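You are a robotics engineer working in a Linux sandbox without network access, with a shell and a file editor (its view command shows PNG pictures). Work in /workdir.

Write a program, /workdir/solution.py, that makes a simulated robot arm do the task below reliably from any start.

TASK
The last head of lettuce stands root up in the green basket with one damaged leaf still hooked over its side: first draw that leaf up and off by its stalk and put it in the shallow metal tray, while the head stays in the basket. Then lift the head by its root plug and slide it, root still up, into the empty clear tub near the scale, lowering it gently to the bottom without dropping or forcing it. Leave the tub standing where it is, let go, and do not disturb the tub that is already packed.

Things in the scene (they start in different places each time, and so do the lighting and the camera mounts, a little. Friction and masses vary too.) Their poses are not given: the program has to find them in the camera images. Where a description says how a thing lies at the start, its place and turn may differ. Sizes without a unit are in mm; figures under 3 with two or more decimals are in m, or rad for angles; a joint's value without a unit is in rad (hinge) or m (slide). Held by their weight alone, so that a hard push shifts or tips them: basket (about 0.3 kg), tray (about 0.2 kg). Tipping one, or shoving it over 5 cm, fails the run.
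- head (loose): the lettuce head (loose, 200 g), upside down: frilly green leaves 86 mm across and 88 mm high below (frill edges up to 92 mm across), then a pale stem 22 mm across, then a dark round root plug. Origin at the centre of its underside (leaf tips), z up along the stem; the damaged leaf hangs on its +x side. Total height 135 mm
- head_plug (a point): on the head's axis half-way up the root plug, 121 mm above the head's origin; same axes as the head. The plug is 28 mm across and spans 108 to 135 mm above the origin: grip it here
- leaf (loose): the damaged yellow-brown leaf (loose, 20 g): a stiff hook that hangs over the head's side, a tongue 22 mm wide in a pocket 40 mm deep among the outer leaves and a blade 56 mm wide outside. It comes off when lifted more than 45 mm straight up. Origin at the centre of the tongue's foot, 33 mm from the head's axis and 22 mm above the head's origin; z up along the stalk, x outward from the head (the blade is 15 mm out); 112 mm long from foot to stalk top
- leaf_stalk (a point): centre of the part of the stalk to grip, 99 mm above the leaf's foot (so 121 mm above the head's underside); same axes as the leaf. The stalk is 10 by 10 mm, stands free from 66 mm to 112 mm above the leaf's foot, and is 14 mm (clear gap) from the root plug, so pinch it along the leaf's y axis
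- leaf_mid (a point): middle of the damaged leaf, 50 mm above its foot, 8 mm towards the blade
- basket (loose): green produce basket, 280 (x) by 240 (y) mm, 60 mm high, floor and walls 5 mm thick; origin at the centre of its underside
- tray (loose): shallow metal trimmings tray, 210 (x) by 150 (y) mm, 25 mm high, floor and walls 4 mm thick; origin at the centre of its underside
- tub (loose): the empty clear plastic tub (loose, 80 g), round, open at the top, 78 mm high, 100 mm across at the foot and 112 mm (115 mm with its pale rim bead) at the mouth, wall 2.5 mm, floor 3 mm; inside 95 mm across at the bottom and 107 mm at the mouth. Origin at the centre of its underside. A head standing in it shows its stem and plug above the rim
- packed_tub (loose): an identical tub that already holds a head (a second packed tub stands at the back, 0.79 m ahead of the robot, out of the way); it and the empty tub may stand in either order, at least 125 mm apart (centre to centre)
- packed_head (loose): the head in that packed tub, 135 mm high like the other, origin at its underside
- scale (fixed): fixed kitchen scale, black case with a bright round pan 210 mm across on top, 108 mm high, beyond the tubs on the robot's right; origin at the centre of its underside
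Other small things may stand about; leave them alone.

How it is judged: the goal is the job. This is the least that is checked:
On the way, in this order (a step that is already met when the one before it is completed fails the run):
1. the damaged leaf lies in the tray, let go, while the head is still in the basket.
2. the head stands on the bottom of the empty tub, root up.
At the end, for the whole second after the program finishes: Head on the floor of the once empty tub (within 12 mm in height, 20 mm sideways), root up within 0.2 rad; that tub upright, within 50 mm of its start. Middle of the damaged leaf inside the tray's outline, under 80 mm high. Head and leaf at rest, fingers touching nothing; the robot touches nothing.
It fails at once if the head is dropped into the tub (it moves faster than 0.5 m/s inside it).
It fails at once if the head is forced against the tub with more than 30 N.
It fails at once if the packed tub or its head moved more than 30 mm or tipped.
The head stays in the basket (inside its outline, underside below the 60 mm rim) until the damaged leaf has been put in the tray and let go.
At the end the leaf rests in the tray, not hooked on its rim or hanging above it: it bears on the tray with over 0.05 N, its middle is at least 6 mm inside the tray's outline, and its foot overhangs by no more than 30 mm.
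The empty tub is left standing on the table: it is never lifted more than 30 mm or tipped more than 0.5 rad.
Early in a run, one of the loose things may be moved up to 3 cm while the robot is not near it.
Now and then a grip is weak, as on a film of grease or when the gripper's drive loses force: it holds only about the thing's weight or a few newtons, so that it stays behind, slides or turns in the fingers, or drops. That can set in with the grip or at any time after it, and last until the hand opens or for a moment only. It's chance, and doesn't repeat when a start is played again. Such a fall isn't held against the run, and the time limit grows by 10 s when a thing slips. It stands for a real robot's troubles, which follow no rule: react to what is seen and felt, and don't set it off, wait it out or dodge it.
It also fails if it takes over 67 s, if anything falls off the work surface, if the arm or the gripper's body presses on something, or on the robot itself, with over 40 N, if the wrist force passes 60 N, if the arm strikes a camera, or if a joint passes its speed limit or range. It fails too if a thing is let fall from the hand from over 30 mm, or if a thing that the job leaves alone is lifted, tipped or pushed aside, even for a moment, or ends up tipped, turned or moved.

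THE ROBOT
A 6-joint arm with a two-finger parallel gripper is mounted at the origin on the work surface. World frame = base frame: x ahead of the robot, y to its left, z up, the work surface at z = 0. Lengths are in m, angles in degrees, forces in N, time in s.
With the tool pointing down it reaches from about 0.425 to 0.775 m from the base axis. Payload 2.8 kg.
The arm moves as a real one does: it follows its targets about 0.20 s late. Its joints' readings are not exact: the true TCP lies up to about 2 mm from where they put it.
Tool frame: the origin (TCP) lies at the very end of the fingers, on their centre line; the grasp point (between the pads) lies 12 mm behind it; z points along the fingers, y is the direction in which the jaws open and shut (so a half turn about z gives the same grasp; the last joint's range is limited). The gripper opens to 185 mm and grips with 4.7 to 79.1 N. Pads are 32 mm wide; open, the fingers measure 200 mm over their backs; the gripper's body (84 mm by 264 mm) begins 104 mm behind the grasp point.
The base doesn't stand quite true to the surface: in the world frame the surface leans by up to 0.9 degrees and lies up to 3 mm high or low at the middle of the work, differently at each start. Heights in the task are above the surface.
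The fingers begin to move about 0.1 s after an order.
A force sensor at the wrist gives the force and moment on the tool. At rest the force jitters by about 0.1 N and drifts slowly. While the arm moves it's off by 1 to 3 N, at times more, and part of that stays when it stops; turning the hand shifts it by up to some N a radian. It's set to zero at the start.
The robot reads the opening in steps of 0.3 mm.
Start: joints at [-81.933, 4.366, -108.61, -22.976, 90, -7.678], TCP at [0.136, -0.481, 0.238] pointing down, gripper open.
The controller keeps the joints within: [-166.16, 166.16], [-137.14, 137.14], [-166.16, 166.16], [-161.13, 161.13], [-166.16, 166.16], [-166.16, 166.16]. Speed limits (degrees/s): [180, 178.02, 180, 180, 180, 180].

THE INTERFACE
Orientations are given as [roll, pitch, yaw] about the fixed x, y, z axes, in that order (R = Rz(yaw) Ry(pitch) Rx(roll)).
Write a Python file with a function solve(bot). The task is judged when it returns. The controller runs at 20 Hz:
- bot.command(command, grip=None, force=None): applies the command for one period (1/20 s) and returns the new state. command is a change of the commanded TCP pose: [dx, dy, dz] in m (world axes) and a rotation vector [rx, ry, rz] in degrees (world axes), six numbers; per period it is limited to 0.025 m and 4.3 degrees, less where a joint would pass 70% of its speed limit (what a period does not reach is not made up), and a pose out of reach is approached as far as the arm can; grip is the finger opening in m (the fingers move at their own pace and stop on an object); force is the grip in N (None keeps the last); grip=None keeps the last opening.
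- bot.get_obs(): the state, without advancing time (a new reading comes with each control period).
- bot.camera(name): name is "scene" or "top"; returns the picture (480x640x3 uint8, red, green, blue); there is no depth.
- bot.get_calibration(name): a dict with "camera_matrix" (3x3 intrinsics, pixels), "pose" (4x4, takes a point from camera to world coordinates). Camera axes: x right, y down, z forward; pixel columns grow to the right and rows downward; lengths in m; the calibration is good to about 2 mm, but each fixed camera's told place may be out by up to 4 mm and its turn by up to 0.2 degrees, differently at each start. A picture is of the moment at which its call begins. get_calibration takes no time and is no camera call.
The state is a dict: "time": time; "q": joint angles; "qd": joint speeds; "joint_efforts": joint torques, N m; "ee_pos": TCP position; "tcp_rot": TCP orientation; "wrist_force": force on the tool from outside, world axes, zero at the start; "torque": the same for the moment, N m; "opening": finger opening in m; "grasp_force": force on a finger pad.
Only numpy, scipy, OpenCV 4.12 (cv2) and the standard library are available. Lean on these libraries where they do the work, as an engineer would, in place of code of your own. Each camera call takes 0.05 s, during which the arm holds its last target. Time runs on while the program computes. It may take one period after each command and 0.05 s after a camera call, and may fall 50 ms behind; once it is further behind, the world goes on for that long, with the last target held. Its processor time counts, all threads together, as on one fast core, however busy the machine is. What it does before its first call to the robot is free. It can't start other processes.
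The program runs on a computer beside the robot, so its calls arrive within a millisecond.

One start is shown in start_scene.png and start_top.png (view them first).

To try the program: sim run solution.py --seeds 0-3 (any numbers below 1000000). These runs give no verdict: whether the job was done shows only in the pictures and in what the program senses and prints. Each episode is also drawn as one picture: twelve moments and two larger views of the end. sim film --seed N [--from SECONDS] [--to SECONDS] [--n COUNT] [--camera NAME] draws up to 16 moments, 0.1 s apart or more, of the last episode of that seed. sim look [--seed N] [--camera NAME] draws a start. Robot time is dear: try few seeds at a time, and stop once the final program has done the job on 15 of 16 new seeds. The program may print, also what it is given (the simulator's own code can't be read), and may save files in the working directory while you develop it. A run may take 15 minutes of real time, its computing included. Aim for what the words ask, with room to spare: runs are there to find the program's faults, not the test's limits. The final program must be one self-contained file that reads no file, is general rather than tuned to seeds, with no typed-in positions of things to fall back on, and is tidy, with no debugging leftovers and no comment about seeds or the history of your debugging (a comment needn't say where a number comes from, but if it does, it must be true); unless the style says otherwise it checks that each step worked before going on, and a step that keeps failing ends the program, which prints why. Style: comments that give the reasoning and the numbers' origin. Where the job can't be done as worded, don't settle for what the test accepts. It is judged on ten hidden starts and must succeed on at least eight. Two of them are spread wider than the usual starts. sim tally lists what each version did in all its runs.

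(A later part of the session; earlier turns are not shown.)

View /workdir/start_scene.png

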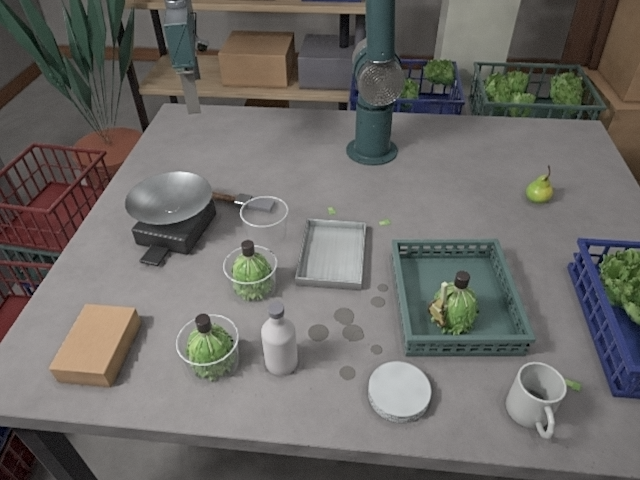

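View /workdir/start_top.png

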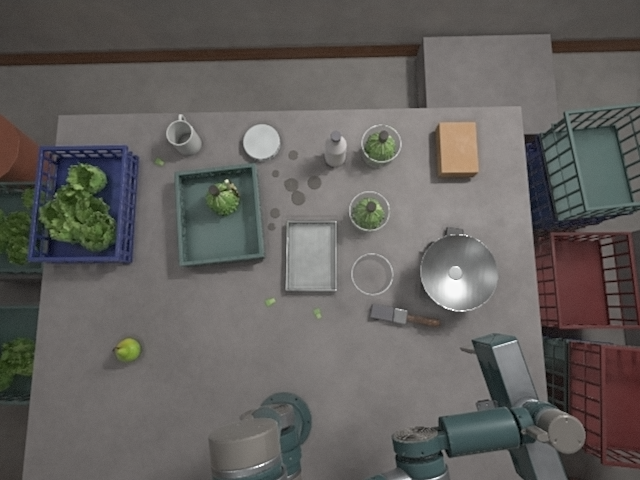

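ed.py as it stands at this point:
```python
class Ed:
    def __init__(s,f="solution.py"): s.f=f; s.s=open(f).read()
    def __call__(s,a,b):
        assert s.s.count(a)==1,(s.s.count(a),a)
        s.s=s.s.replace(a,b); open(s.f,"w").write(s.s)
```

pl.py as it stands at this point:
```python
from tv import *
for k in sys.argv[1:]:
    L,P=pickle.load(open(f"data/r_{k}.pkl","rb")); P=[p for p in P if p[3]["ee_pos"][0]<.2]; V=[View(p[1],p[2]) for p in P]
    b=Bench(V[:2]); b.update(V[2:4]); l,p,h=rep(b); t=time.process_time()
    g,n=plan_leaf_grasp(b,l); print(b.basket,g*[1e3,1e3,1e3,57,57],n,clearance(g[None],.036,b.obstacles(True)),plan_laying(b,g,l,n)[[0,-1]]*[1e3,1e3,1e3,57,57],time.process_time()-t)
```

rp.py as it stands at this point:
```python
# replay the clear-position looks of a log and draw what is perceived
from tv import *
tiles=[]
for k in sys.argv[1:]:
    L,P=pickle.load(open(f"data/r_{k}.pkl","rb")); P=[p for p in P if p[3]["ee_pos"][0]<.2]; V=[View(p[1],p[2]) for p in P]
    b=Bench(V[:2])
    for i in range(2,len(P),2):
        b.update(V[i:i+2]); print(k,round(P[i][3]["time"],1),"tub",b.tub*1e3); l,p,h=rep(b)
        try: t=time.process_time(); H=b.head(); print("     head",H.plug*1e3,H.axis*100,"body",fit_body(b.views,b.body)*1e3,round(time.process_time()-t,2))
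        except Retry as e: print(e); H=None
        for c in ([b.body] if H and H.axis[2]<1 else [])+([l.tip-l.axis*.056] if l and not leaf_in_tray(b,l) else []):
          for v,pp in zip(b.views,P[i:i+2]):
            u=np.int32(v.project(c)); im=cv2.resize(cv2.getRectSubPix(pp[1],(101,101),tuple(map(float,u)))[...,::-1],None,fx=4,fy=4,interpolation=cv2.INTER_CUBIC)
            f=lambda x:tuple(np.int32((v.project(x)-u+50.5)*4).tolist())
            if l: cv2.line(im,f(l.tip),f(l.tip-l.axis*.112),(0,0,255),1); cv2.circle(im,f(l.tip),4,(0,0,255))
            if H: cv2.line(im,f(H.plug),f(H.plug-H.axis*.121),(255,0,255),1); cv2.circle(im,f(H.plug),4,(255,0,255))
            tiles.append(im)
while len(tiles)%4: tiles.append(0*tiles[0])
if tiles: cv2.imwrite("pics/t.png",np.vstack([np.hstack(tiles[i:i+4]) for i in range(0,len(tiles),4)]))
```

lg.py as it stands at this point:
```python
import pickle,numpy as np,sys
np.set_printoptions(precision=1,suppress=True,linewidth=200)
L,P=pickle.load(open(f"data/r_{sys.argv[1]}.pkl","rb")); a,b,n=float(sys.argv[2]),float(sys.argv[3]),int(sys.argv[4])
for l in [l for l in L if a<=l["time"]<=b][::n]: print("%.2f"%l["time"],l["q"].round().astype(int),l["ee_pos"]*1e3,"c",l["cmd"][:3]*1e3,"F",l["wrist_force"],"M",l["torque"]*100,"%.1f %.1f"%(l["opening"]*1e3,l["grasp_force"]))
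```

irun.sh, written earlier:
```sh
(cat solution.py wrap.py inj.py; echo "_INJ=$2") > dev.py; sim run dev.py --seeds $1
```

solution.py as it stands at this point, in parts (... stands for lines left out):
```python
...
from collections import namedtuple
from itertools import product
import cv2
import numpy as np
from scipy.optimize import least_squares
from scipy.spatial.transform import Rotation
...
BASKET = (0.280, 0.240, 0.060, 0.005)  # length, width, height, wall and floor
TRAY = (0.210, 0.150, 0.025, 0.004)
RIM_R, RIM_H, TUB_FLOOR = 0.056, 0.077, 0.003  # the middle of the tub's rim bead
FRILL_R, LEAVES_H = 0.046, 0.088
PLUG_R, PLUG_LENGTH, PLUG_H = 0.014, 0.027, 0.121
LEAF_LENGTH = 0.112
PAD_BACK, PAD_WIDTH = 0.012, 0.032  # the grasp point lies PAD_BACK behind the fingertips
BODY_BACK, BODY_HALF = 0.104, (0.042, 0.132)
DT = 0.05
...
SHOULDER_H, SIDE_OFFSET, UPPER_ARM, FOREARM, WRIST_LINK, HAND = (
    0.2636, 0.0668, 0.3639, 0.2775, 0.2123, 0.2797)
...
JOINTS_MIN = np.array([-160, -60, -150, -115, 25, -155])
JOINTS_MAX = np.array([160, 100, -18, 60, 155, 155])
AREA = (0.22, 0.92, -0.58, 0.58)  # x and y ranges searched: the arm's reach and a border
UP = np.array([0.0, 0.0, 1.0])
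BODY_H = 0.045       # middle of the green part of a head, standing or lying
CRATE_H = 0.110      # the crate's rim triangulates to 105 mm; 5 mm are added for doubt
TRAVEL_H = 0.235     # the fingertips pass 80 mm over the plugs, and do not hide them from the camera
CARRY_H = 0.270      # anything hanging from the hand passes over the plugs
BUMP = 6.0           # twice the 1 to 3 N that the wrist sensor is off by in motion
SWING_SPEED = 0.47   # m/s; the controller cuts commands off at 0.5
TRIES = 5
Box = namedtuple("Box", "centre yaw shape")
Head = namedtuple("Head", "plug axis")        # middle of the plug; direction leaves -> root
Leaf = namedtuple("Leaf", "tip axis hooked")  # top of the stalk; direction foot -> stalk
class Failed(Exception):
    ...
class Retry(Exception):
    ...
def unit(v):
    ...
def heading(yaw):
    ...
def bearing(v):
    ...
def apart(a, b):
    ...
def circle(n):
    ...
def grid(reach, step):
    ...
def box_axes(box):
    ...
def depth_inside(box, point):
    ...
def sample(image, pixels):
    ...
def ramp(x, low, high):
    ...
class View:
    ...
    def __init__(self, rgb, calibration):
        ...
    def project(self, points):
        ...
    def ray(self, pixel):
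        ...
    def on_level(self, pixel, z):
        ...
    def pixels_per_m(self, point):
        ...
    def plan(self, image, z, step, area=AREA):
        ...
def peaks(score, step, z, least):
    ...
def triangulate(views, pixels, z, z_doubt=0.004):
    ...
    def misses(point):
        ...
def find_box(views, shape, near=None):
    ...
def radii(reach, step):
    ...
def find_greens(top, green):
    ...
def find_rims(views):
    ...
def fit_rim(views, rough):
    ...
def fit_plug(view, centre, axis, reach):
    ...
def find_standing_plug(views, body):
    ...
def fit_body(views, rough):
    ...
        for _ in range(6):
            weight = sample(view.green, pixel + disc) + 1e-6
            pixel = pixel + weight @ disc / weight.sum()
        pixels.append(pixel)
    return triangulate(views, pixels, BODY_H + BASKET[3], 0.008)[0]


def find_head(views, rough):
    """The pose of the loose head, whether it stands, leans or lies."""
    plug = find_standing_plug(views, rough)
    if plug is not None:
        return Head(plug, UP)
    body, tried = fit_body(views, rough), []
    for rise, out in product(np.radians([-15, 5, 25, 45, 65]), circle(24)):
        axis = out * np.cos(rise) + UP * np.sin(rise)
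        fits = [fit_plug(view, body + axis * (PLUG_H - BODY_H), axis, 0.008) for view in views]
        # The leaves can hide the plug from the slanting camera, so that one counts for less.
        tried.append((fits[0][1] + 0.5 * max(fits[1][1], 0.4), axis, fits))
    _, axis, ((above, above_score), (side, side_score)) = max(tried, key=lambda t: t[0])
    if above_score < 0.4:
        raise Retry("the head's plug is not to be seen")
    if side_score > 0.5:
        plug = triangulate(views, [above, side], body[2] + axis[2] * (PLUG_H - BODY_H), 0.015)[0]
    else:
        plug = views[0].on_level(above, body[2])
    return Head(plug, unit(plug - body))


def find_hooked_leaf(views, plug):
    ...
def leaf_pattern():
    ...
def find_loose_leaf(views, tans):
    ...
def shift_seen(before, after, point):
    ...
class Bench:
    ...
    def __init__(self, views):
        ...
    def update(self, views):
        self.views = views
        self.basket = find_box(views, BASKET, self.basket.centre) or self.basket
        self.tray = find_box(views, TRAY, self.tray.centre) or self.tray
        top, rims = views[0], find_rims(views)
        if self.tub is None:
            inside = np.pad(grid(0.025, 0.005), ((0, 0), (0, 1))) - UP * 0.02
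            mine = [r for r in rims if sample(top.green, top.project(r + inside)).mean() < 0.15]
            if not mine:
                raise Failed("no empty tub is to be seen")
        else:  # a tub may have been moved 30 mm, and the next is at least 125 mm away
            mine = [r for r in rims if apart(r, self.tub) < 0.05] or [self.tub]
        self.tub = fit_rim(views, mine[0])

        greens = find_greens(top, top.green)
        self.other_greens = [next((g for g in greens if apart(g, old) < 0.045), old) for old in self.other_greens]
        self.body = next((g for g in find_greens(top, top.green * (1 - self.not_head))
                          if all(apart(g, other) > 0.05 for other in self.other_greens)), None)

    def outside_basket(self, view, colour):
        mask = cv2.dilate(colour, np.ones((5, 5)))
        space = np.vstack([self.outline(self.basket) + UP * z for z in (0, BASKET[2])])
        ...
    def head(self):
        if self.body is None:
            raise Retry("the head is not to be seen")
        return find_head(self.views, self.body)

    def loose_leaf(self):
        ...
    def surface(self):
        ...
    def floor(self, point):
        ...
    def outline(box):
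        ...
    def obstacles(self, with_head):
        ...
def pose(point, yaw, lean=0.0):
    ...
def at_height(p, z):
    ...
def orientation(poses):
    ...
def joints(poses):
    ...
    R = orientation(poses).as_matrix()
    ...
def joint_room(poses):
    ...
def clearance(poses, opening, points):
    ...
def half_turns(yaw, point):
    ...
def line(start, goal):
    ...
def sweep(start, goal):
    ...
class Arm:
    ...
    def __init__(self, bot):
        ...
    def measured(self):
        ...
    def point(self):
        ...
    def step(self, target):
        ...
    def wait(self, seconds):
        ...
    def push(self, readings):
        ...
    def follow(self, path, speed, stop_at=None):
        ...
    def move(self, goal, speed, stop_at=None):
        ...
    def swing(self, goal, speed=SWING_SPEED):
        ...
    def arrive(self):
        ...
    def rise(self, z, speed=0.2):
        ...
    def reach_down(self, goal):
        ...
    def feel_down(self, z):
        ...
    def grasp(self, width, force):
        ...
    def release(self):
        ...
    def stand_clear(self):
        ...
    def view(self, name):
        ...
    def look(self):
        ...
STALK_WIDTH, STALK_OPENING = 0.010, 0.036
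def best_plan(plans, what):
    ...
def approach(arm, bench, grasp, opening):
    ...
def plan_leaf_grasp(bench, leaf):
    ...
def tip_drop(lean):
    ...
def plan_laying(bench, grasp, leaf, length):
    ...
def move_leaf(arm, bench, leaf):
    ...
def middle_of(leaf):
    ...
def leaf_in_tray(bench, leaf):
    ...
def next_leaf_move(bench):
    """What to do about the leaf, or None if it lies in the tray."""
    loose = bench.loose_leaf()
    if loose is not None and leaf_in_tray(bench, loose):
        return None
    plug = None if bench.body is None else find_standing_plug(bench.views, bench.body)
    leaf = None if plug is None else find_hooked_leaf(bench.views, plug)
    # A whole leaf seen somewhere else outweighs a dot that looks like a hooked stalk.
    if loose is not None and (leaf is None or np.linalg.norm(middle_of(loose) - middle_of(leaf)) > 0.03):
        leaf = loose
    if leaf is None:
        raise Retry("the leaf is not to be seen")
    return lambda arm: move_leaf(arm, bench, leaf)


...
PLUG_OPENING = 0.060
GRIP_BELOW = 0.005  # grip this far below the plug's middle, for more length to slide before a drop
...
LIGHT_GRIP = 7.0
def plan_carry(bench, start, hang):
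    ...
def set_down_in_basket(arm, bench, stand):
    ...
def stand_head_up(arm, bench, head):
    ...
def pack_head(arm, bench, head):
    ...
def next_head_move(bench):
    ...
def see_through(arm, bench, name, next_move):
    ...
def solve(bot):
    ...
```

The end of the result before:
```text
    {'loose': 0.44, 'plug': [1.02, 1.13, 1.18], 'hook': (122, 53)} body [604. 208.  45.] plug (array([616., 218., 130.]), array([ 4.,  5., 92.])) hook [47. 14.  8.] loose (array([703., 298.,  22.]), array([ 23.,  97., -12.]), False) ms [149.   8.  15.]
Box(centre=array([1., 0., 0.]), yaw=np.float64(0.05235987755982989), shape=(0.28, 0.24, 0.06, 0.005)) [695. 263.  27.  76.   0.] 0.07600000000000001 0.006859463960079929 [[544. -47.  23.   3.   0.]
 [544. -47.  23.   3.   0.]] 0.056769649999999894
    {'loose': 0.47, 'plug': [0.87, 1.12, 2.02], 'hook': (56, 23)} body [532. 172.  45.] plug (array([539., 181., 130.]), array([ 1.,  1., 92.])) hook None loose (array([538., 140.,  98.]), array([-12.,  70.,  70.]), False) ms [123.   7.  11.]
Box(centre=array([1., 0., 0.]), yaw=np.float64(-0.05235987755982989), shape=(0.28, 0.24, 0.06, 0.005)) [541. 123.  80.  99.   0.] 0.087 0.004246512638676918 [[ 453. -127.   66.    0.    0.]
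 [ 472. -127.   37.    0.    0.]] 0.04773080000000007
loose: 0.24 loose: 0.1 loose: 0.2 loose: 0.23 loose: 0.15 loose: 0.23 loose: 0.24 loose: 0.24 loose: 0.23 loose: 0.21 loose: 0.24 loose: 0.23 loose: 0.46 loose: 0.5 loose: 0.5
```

```bash
cd /workdir; python3 - <<'E'
from ed import Ed
R=Ed()
R('''        greens = find_greens(top, top.green)
        self.other_greens = [next((g for g in greens if apart(g, old) < 0.045), old) for old in self.other_greens]
''','''        # A green patch is up to 15 mm off its head's axis, so a rim or a plug is preferred to it.
        seen = rims + find_greens(top, top.green)
        self.other_greens = [next((g for g in seen if apart(g, old) < 0.045), old) for old in self.other_greens]
''')
R('''for other in self.other_greens)), None)
''','''for other in self.other_greens)), None)
        self.plug = None if self.body is None else find_standing_plug(views, self.body)
        if self.plug is not None:
            self.body[:2] = self.plug[:2]
''')
R("        return find_head(self.views, self.body)\n","        return find_fallen_head(self.views, self.body) if self.plug is None else Head(self.plug, UP)\n")
R('''def find_head(views, rough):
    """The pose of the loose head, whether it stands, leans or lies."""
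    plug = find_standing_plug(views, rough)
    if plug is not None:
        return Head(plug, UP)
''','''def find_fallen_head(views, rough):
    """The pose of a head that leans or lies, by trying the plug all around the green part."""
''')
R('''    plug = None if bench.body is None else find_standing_plug(bench.views, bench.body)
    leaf = None if plug is None else find_hooked_leaf(bench.views, plug)
''','''    leaf = None if bench.plug is None else find_hooked_leaf(bench.views, bench.plug)
''')
E
python3 pl.py 1b3b 5994; sh irun.sh 9 "[(.01,2.1)]"; sh irun.sh 2 "[(.01,3.3)]";  sh irun.sh 3 "[(.028,2.35)]"
```

```text
    {'loose': 0.44, 'plug': [1.02, 1.13, 1.18], 'hook': (122, 69)} body [616. 218.  45.] plug (array([616., 218., 130.]), array([ 4.,  5., 92.])) hook [47. 15.  8.] loose (array([703., 298.,  22.]), array([ 23.,  97., -12.]), False) ms [133.   7.  15.]
Box(centre=array([1., 0., 0.]), yaw=np.float64(0.05235987755982989), shape=(0.28, 0.24, 0.06, 0.005)) [695. 263.  27.  76.   0.] 0.07600000000000001 0.006615520442406798 [[544. -47.  23.   3.   0.]
 [544. -47.  23.   3.   0.]] 0.05184927000000017
    {'loose': 0.47, 'plug': [0.86, 1.12, 2.14], 'hook': (56, 24)} body [539. 181.  45.] plug (array([539., 181., 130.]), array([ 1.,  1., 92.])) hook None loose (array([538., 140.,  98.]), array([-12.,  70.,  70.]), False) ms [136.   7.  10.]
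Box(centre=array([1., 0., 0.]), yaw=np.float64(-0.05235987755982989), shape=(0.28, 0.24, 0.06, 0.005)) [541. 123.  80.  99. -17.] 0.087 0.010135860870410237 [[ 479. -125.   66.   90.  -17.]
 [ 479. -106.   37.   90.   -0.]] 0.04806021999999999
seed 9: ran (51.07 s, 1.67 s of it while the program computed)
  peaks (forces smoothed over 0.04 s; joint_speed as a share of its limit): {'wrist_N': 29.86, 'joint_speed': 0.29}
  printed:
    injected 0.01 2.1
    leaf into tray: it slipped out of the fingers (8.3 s)
    leaf into tray: the hand met something on the way down (16.6 s)
    leaf into tray: the hand met something on the way down (26.1 s)
    leaf into tray: the hand met something on the way down (35.7 s)
    leaf into tray: the hand met something on the way down (45.2 s)
    Stopped: 'leaf into tray' is still not done after 5 tries
    LOG f4e9
seed 9 drawn, picture: /workdir/pics/film_26_9.png
1 run
seed 2: ran (14.56 s, 0.56 s of it while the program computed)
  peaks (forces smoothed over 0.04 s; joint_speed as a share of its limit): {'wrist_N': 2.38, 'joint_speed': 0.31}
  printed:
    injected 0.01 3.3
    leaf into tray: it slipped out of the fingers (10.0 s)
    Stopped: no safe way to pick up the fallen leaf
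    LOG 6775
seed 2 drawn, picture: /workdir/pics/film_27_2.png
1 run
seed 3: ran (43.73 s, 0.82 s of it while the program computed)
  peaks (forces smoothed over 0.04 s; joint_speed as a share of its limit): {'wrist_N': 8.7, 'joint_speed': 0.52}
  printed:
    leaf into tray: done at 15.8 s
    injected 0.028 2.35
    head into tub: it slipped out of the fingers (24.2 s)
    head into tub: done at 42.2 s
    LOG 3ef7
seed 3 drawn, picture: /workdir/pics/film_28_3.png
1 run
```

```bash
cd /workdir; python3 rp.py 6775 3ef7 f4e9| sed 's/array//g' | head -20; python3 lg.py f4e9 15.9 16.9 2; python3 pl.py f4e9;  python3 pl.py 6775 2>&1 | tail -1
```

View /workdir/pics/t.png

```text
6775 12.9 tub [ 592. -353.   77.]
    {'loose': 0.51, 'plug': [0.69, 1.32, 2.6], 'hook': (48, 31)} body [412. 308.  45.] plug (([412., 308., 132.]), ([ 0.,  3., 90.])) hook None loose (([463., 178.,  75.]), ([-3., 87., 49.]), False) ms [158.   6.  11.]
     head [412. 308. 132.] [  0.   0. 100.] body [412. 305.  42.] 0.0
3ef7 15.8 tub [ 547. -329.   76.]
    {'loose': 0.57, 'plug': [0.96, 1.47, 1.9], 'hook': (33, 26)} body [357. 279.  45.] plug (([358., 279., 125.]), ([-0.,  2., 93.])) hook None loose (([571.,  -4.,  14.]), ([100.,   3.,   0.]), True) ms [135.   6.  12.]
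     head [357. 279. 125.] [  0.   0. 100.] body [358. 277.  32.] 0.0
3ef7 26.8 tub [ 547. -329.   76.]
    {'loose': 0.55, 'plug': [0.98, 1.37, 2.85], 'hook': (30, 27)} body [420. 107.  45.] plug (([419., 107., 124.]), ([-1., 10., 91.])) hook None loose (([571.,  -4.,  14.]), ([100.,   6.,   0.]), True) ms [132.   7.  11.]
     head [420. 107. 124.] [  0.   0. 100.] body [420.  97.  33.] 0.0
3ef7 42.2 tub [ 547. -331.   76.]
    {'loose': 0.56, 'plug': [1.0, 1.52, 2.73], 'hook': (59, 48)} body [ 548. -336.   45.] plug (([ 548., -336.,  125.]), ([ 4., -3., 76.])) hook None loose (([571.,  -4.,  14.]), ([100.,   6.,   0.]), True) ms [132.   7.  11.]
     head [ 548. -336.  125.] [  0.   0. 100.] body [ 543. -333.   48.] 0.0
f4e9 11.2 tub [ 673. -188.   79.]
    {'loose': 0.4, 'plug': [0.99, 1.07, 1.28], 'hook': (119, 68)} body [616. 218.  45.] plug (([616., 218., 130.]), ([ 4.,  5., 92.])) hook [47. 15.  8.] loose (([705., 301.,  29.]), ([23., 97., -8.]), False) ms [126.   7.  13.]
     head [616. 218. 130.] [  0.   0. 100.] body [612. 213.  38.] 0.0
f4e9 20.8 tub [ 673. -188.   79.]
    {'loose': 0.43, 'plug': [1.03, 1.13, 1.28], 'hook': (122, 64)} body [616. 219.  45.] plug (([616., 218., 130.]), ([ 4.,  4., 93.])) hook [48. 15.  8.] loose (([705., 301.,  45.]), ([25., 95., 20.]), False) ms [120.   6.  12.]
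     head [616. 219. 130.] [  0.   0. 100.] body [611. 214.  37.] 0.0
f4e9 30.3 tub [ 673. -188.   79.]
    {'loose': 0.44, 'plug': [1.11, 1.21, 1.15], 'hook': (120, 65)} body [616. 219.  45.] plug (([615., 219., 130.]), ([ 4.,  4., 92.])) hook [49. 16.  8.] loose (([705., 302.,  45.]), ([25., 95., 20.]), False) ms [137.   8.  14.]
15.91 [ 16  51 -66 -27  90 -61] [696.8 265.3  85.6] c [ 0.   0.  -0.4] F [-3.8  1.5 -1. ] M [ 1.  -3.2 -7.6] 35.9 0.0
16.01 [ 16  52 -66 -28  90 -61] [696.8 265.3  80.4] c [ 0.   0.  -2.5] F [-4.   1.8 -0.5] M [ 1.6 -2.  -7.5] 35.9 0.0
16.11 [ 16  52 -67 -28  90 -61] [697.5 265.6  78. ] c [ 0.   0.  -2.9] F [-3.7  2.3  0.1] M [ 1.4 -2.2 -6.7] 35.9 0.0
16.21 [ 16  52 -67 -29  90 -61] [697.5 265.9  73.7] c [ 0.   0.  -2.9] F [-3.8  1.7  0.1] M [ 2.3 -2.5 -7.5] 35.9 0.0
16.31 [ 16  53 -67 -30  90 -61] [697.1 266.   67.7] c [ 0.   0.  -2.9] F [-3.7  2.   0.2] M [ 0.9 -2.4 -6.5] 35.9 0.0
16.41 [ 16  53 -67 -31  90 -61] [696.9 265.9  61.6] c [ 0.   0.  -2.9] F [-3.8  2.5 -0. ] M [ 1.6 -2.9 -7.2] 35.9 0.0
16.51 [ 16  54 -68 -31  90 -61] [696.8 265.9  55.8] c [ 0.   0.  -2.9] F [-3.8  1.9 -0.1] M [ 3.1 -4.  -6.3] 35.9 0.0
16.61 [ 16  54 -68 -32  90 -61] [699.8 266.5  54.5] c [ 1.2  0.  13.3] F [-11.8  -1.3  23.8] M [-72.6 141.6 -12.7] 35.9 12.2
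16.71 [ 16  54 -68 -33  90 -61] [700.6 266.7  54.3] c [0.  0.  1.6] F [-13.5  -1.9  28.5] M [-77.3 164.4 -14.1] 35.9 14.4
16.81 [ 16  54 -68 -32  90 -61] [699.9 266.6  54.7] c [0.  0.  6.2] F [ 1.8  3.7 10.6] M [  54.5 -164.1   -5.7] 35.9 5.2
    {'loose': 0.4, 'plug': [0.99, 1.07, 1.28], 'hook': (119, 68)} body [616. 218.  45.] plug (array([616., 218., 130.]), array([ 4.,  5., 92.])) hook [47. 15.  8.] loose (array([705., 301.,  29.]), array([23., 97., -8.]), False) ms [126.   7.  15.]
Box(centre=array([1., 0., 0.]), yaw=np.float64(0.05235987755982989), shape=(0.28, 0.24, 0.06, 0.005)) [697. 266.  32.  76.   0.] 0.07600000000000001 0.0057139354027617925 [[544. -47.  23.   3.   0.]
 [544. -47.  23.   3.   0.]] 0.04863481000000003
tv.Failed: no safe way to pick up the fallen leaf
```

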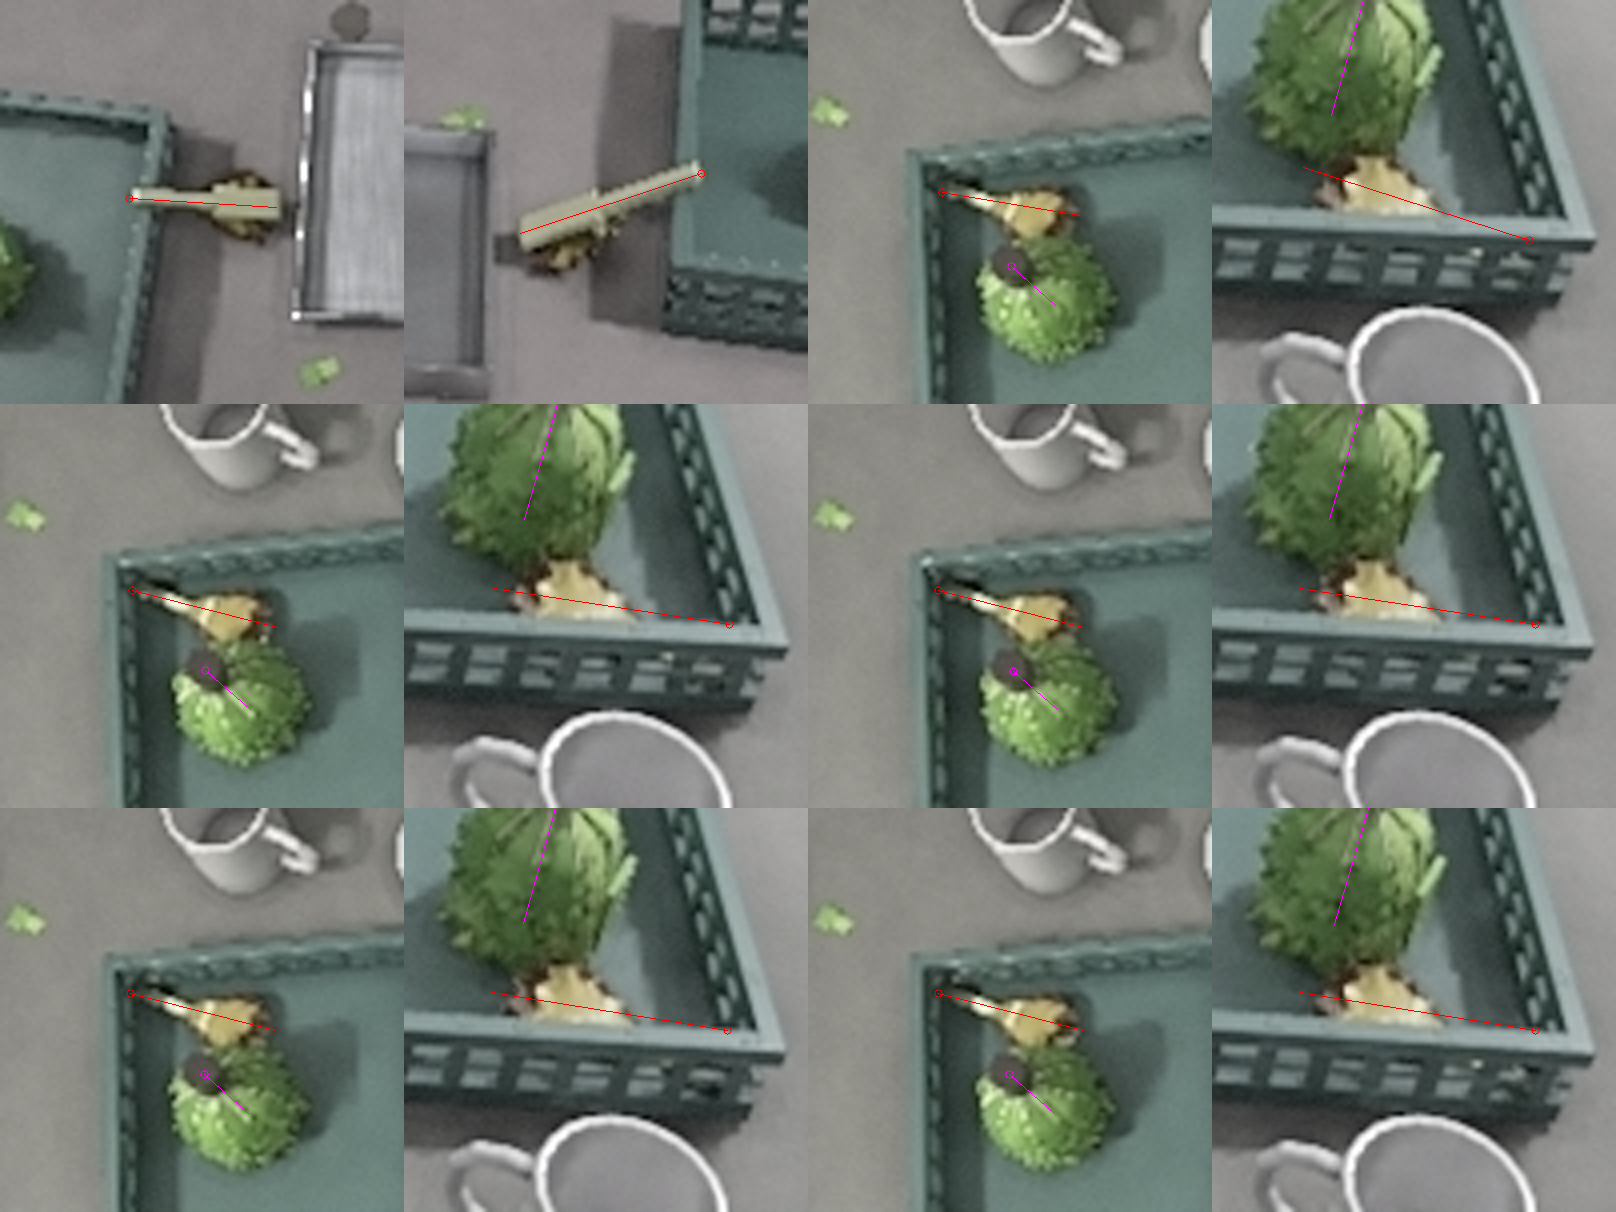

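```bash
cd /workdir; python3 - <<'E'
from ed import Ed
R=Ed()
s=R.s
a=s.index("def plan_leaf_grasp"); b=s.index("def tip_drop")
R(s[a:b],'''def pinch_hooked(leaf):
    """The jaws close along the leaf's y axis, 15 mm below the stalk's top.

    Centred on the leaning stalk, the 32 mm pads stay 10 mm from the plug and 19 mm above the blade.
    """
    point = leaf.tip - leaf.axis * 0.015
    return Pinch(pose(point, half_turns(bearing(leaf.axis), point)[0][0]), LEAF_LENGTH - 0.015, 0.036, STALK_WIDTH)


def pinch_fallen(bench, leaf):
    """The pinch with most room around it: on the stalk if possible, else across the blade."""
    points, plans = bench.obstacles(with_head=True), []
    holds = [(0.087, 0.036, STALK_WIDTH, 0.0), (0.076, 0.036, STALK_WIDTH, 0.1), (0.100, 0.036, STALK_WIDTH, 0.2),
             (0.087, 0.024, STALK_WIDTH, 0.5), (0.076, 0.024, STALK_WIDTH, 0.6), (0.030, 0.076, BLADE_WIDTH, 1.2)]
    for (along, opening, width, cost), skew, lean in product(holds, (0, -0.3, 0.3), (0, -0.3, 0.3, -0.6, 0.6)):
        point = leaf.tip - leaf.axis * (LEAF_LENGTH - along)
        point[2] = max(point[2], bench.floor(point) + tip_drop(lean))
        grasp = pose(point, half_turns(bearing(leaf.axis) + skew, point)[0][0], lean)
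        path = np.linspace(grasp, at_height(grasp, TRAVEL_H), 5)
        room = clearance(path, opening, points)
        if room > 0.001 and joint_room(path) > 0:
            repeats = sum(p.opening == opening and apart(p.pose, grasp) < 0.008 for p in bench.pinches_tried)
            cost += abs(lean) + 2 * abs(skew) + 1.5 * repeats - 150 * min(room, 0.015)
            plans.append((cost, Pinch(grasp, along, opening, width)))
    bench.pinches_tried.append(best_plan(plans, "pick up the fallen leaf"))
    return bench.pinches_tried[-1]


''')
R("STALK_WIDTH, STALK_OPENING = 0.010, 0.036\n\n\n","")
R("LEAF_LENGTH = 0.112\n","LEAF_LENGTH, STALK_WIDTH, BLADE_WIDTH = 0.112, 0.010, 0.056\n")
R('''

class Failed''','''Pinch = namedtuple("Pinch", "pose along opening width")  # `along` is from the leaf's foot


class Failed''')
R("        self.tub = None\n","        self.tub, self.pinches_tried = None, []\n")
R("def plan_laying(bench, grasp, leaf, length):","def plan_laying(bench, leaf, pinch):")
R("    slant = np.arctan2(leaf.axis @","    grasp = pinch.pose\n    slant = np.arctan2(leaf.axis @")
s=R.s
a=s.index("            if first < np.radians(68):"); b=s.index("            spare = min(")
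R(s[a:b],'''            # A leaf that was picked up lying has no need to pivot, and is put down as it was.
            slants, leans = np.linspace(first, max(first, FLAT), 6), np.linspace(lean, lean * (first >= FLAT), 6)
            # The fingertips keep 5 mm from the floor, for the doubt in its height.
            heights = np.maximum(pinch.along * np.cos(slants), tip_drop(leans) + 0.005)
            path = np.array([pose(foot + ahead * pinch.along * np.sin(a) + UP * z, yaw, b)
                             for a, b, z in zip(slants, leans, heights)])
''')
R('''            # At 30 degrees the foot has leverage to pivot the stalk. At 68 the gripper's body is
            # still above the plugs, and the leaf's middle within 20 mm of the floor.
            first = max(sense * slant, np.radians(30))
''','''            first = max(sense * slant, ASLANT)
''')
R('''def best_plan(plans''','''# Angles of the leaf from upright while it is laid down. At the first, its foot has the leverage to
# pivot the stalk. At the last, its middle is about 20 mm up and the gripper's body above the plugs.
ASLANT, FLAT = np.radians(30), np.radians(68)


def best_plan(plans''')
R("-1]], STALK_OPENING, points)","-1]], pinch.width + LET_GO, points)")
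R('''        """Open by 12 mm a side: enough to come away clean, too little to reach a neighbour."""
        self.held_width, self.opening = None, self.obs["opening"] + 0.024
''','''        self.held_width, self.opening = None, self.obs["opening"] + LET_GO
''')
R("TRIES = 5\n","LET_GO = 0.024       # 12 mm a side: enough to come away clean, too little to reach a neighbour\nTRIES = 5\n")
R('''    grasp, length = plan_leaf_grasp(bench, leaf)
    if leaf.hooked:
        approach(arm, bench, grasp, STALK_OPENING)
''','''    pinch = pinch_hooked(leaf) if leaf.hooked else pinch_fallen(bench, leaf)
    grasp = pinch.pose
    if leaf.hooked:
        approach(arm, bench, grasp, pinch.opening)
''')
R("        arm.opening = STALK_OPENING\n","        arm.opening = pinch.opening\n")
R("arm.grasp(STALK_WIDTH, 15)","arm.grasp(pinch.width, 15)")
R("plan_laying(bench, grasp, leaf, length)","plan_laying(bench, leaf, pinch)")
R('''        if not 0.6 * width < self.obs["opening"] < width + 0.02:''','''        # The range allows for a leaf that is taken on edge, or where it widens.
        if not max(0.3 * width, 0.006) < self.obs["opening"] < width + 0.02:''')
R("        self.held_width = width\n","        self.held_width = min(width, self.obs[\"opening\"])\n")
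R('self.obs["opening"] < self.held_width / 2:','self.obs["opening"] < min(self.held_width / 2, 0.008):')
R('''    def outline(box):
        corners = np.array([[1, 1], [1, -1], [-1, -1], [-1, 1], [1, 1]]) * box.shape[:2] / 2
''','''    def outline(box, inset=0.0):
        corners = np.array([[1, 1], [1, -1], [-1, -1], [-1, 1], [1, 1]]) * (np.array(box.shape[:2]) / 2 - inset)
''')
R('''        points = [self.outline(b) + UP * b.shape[2] * k for b in (self.basket, self.tray) for k in (0.5, 1)]
''','''        # Both faces of the walls; the rims look up to twice as thick as the walls below them.
        points = [self.outline(box, inset * box.shape[3]) + UP * box.shape[2]
                  for box, inset in product((self.basket, self.tray), (0, 2))]
''')
t=Ed("pl.py"); t("g,n=plan_leaf_grasp(b,l); print(b.basket,g*[1e3,1e3,1e3,57,57],n,clearance(g[None],.036,b.obstacles(True)),plan_laying(b,g,l,n)","p=pinch_fallen(b,l); g=p.pose; print(g*[1e3,1e3,1e3,57,57],p[1:],clearance(g[None],p.opening,b.obstacles(True)),plan_laying(b,l,p)")
t=Ed("tv.py"); t("g,ln=plan_leaf_grasp(b,h); P=plan_laying(b,g,h,ln)","P=plan_laying(b,h,pinch_hooked(h))")
E
python3 pl.py f4e9 6775 5994 | grep -v loose; python3 tv.py | grep lay
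```

```text
[697. 266.  32.  76.   0.] (0.076, 0.024, 0.01) 0.0018249406890611629 [[544. -47.  23.   3.   0.]
 [544. -47.  23.   3.   0.]] 0.08153190899999996
[465. 106.  35.  91.   0.] (0.03, 0.076, 0.056) 0.029597564577408114 [[509. -50.  21.  90.   0.]
 [509. -48.  21.  90.   0.]] 0.06846164000000021
[541. 123.  80.  99. -17.] (0.087, 0.036, 0.01) 0.01013586087041023 [[ 479. -125.   66.   90.  -17.]
 [ 479. -106.   37.   90.   -0.]] 0.08574603000000014
    lay [ 549. -146.   93.    3.   25.] [ 591. -144.   46.    3.    0.] 45 39 carry gap 154 0.241 49 [41.  5.]
    lay [ 409. -113.   86.    0.   26.] [ 450. -113.   38.    0.    0.] 13 39 carry gap 129 0.234 36 [35.  4.]
    lay [457. -22.  88.   0.  35.] [499. -22.  41.   0.   0.] 21 39 carry gap 128 0.236 38 [40.  6.]
    lay [487.   4.  87.   3.  25.] [529.   6.  39.   3.   0.] 27 39 carry gap 142 0.235 27 [32.  5.]
    lay [616. -41.  90.   3.  24.] [657. -38.  42.   3.   0.] 45 39 carry gap 132 0.238 47 [36.  5.]
    lay [522. -34.  87.   3.  24.] [564. -31.  39.   3.   0.] 35 39 carry gap 153 0.235 57 [34.  5.]
    lay [ 506. -130.   87.    3.   25.] [ 548. -128.   39.    3.    0.] 34 26 carry gap 154 0.235 41 [38.  6.]
    lay [ 457. -130.   89.    0.   25.] [ 499. -130.   41.    0.    0.] 24 39 carry gap 253 0.237 33 [35.  5.]
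    lay [501.  22.  87.   3.  25.] [543.  25.  39.   3.   0.] 30 39 carry gap 148 0.235 43 [35.  5.]
    lay [496. -56.  90.   3.  26.] [538. -54.  42.   3.   0.] 30 39 carry gap 161 0.238 48 [35.  6.]
    lay [507. -94.  87.   3.  25.] [549. -92.  40.   3.   0.] 33 39 carry gap 149 0.235 60 [36.  5.]
    lay [ 409. -122.   87.   -3.   24.] [ 450. -124.   39.   -3.    0.] 14 39 carry gap 237 0.235 26 [36.  6.]
```

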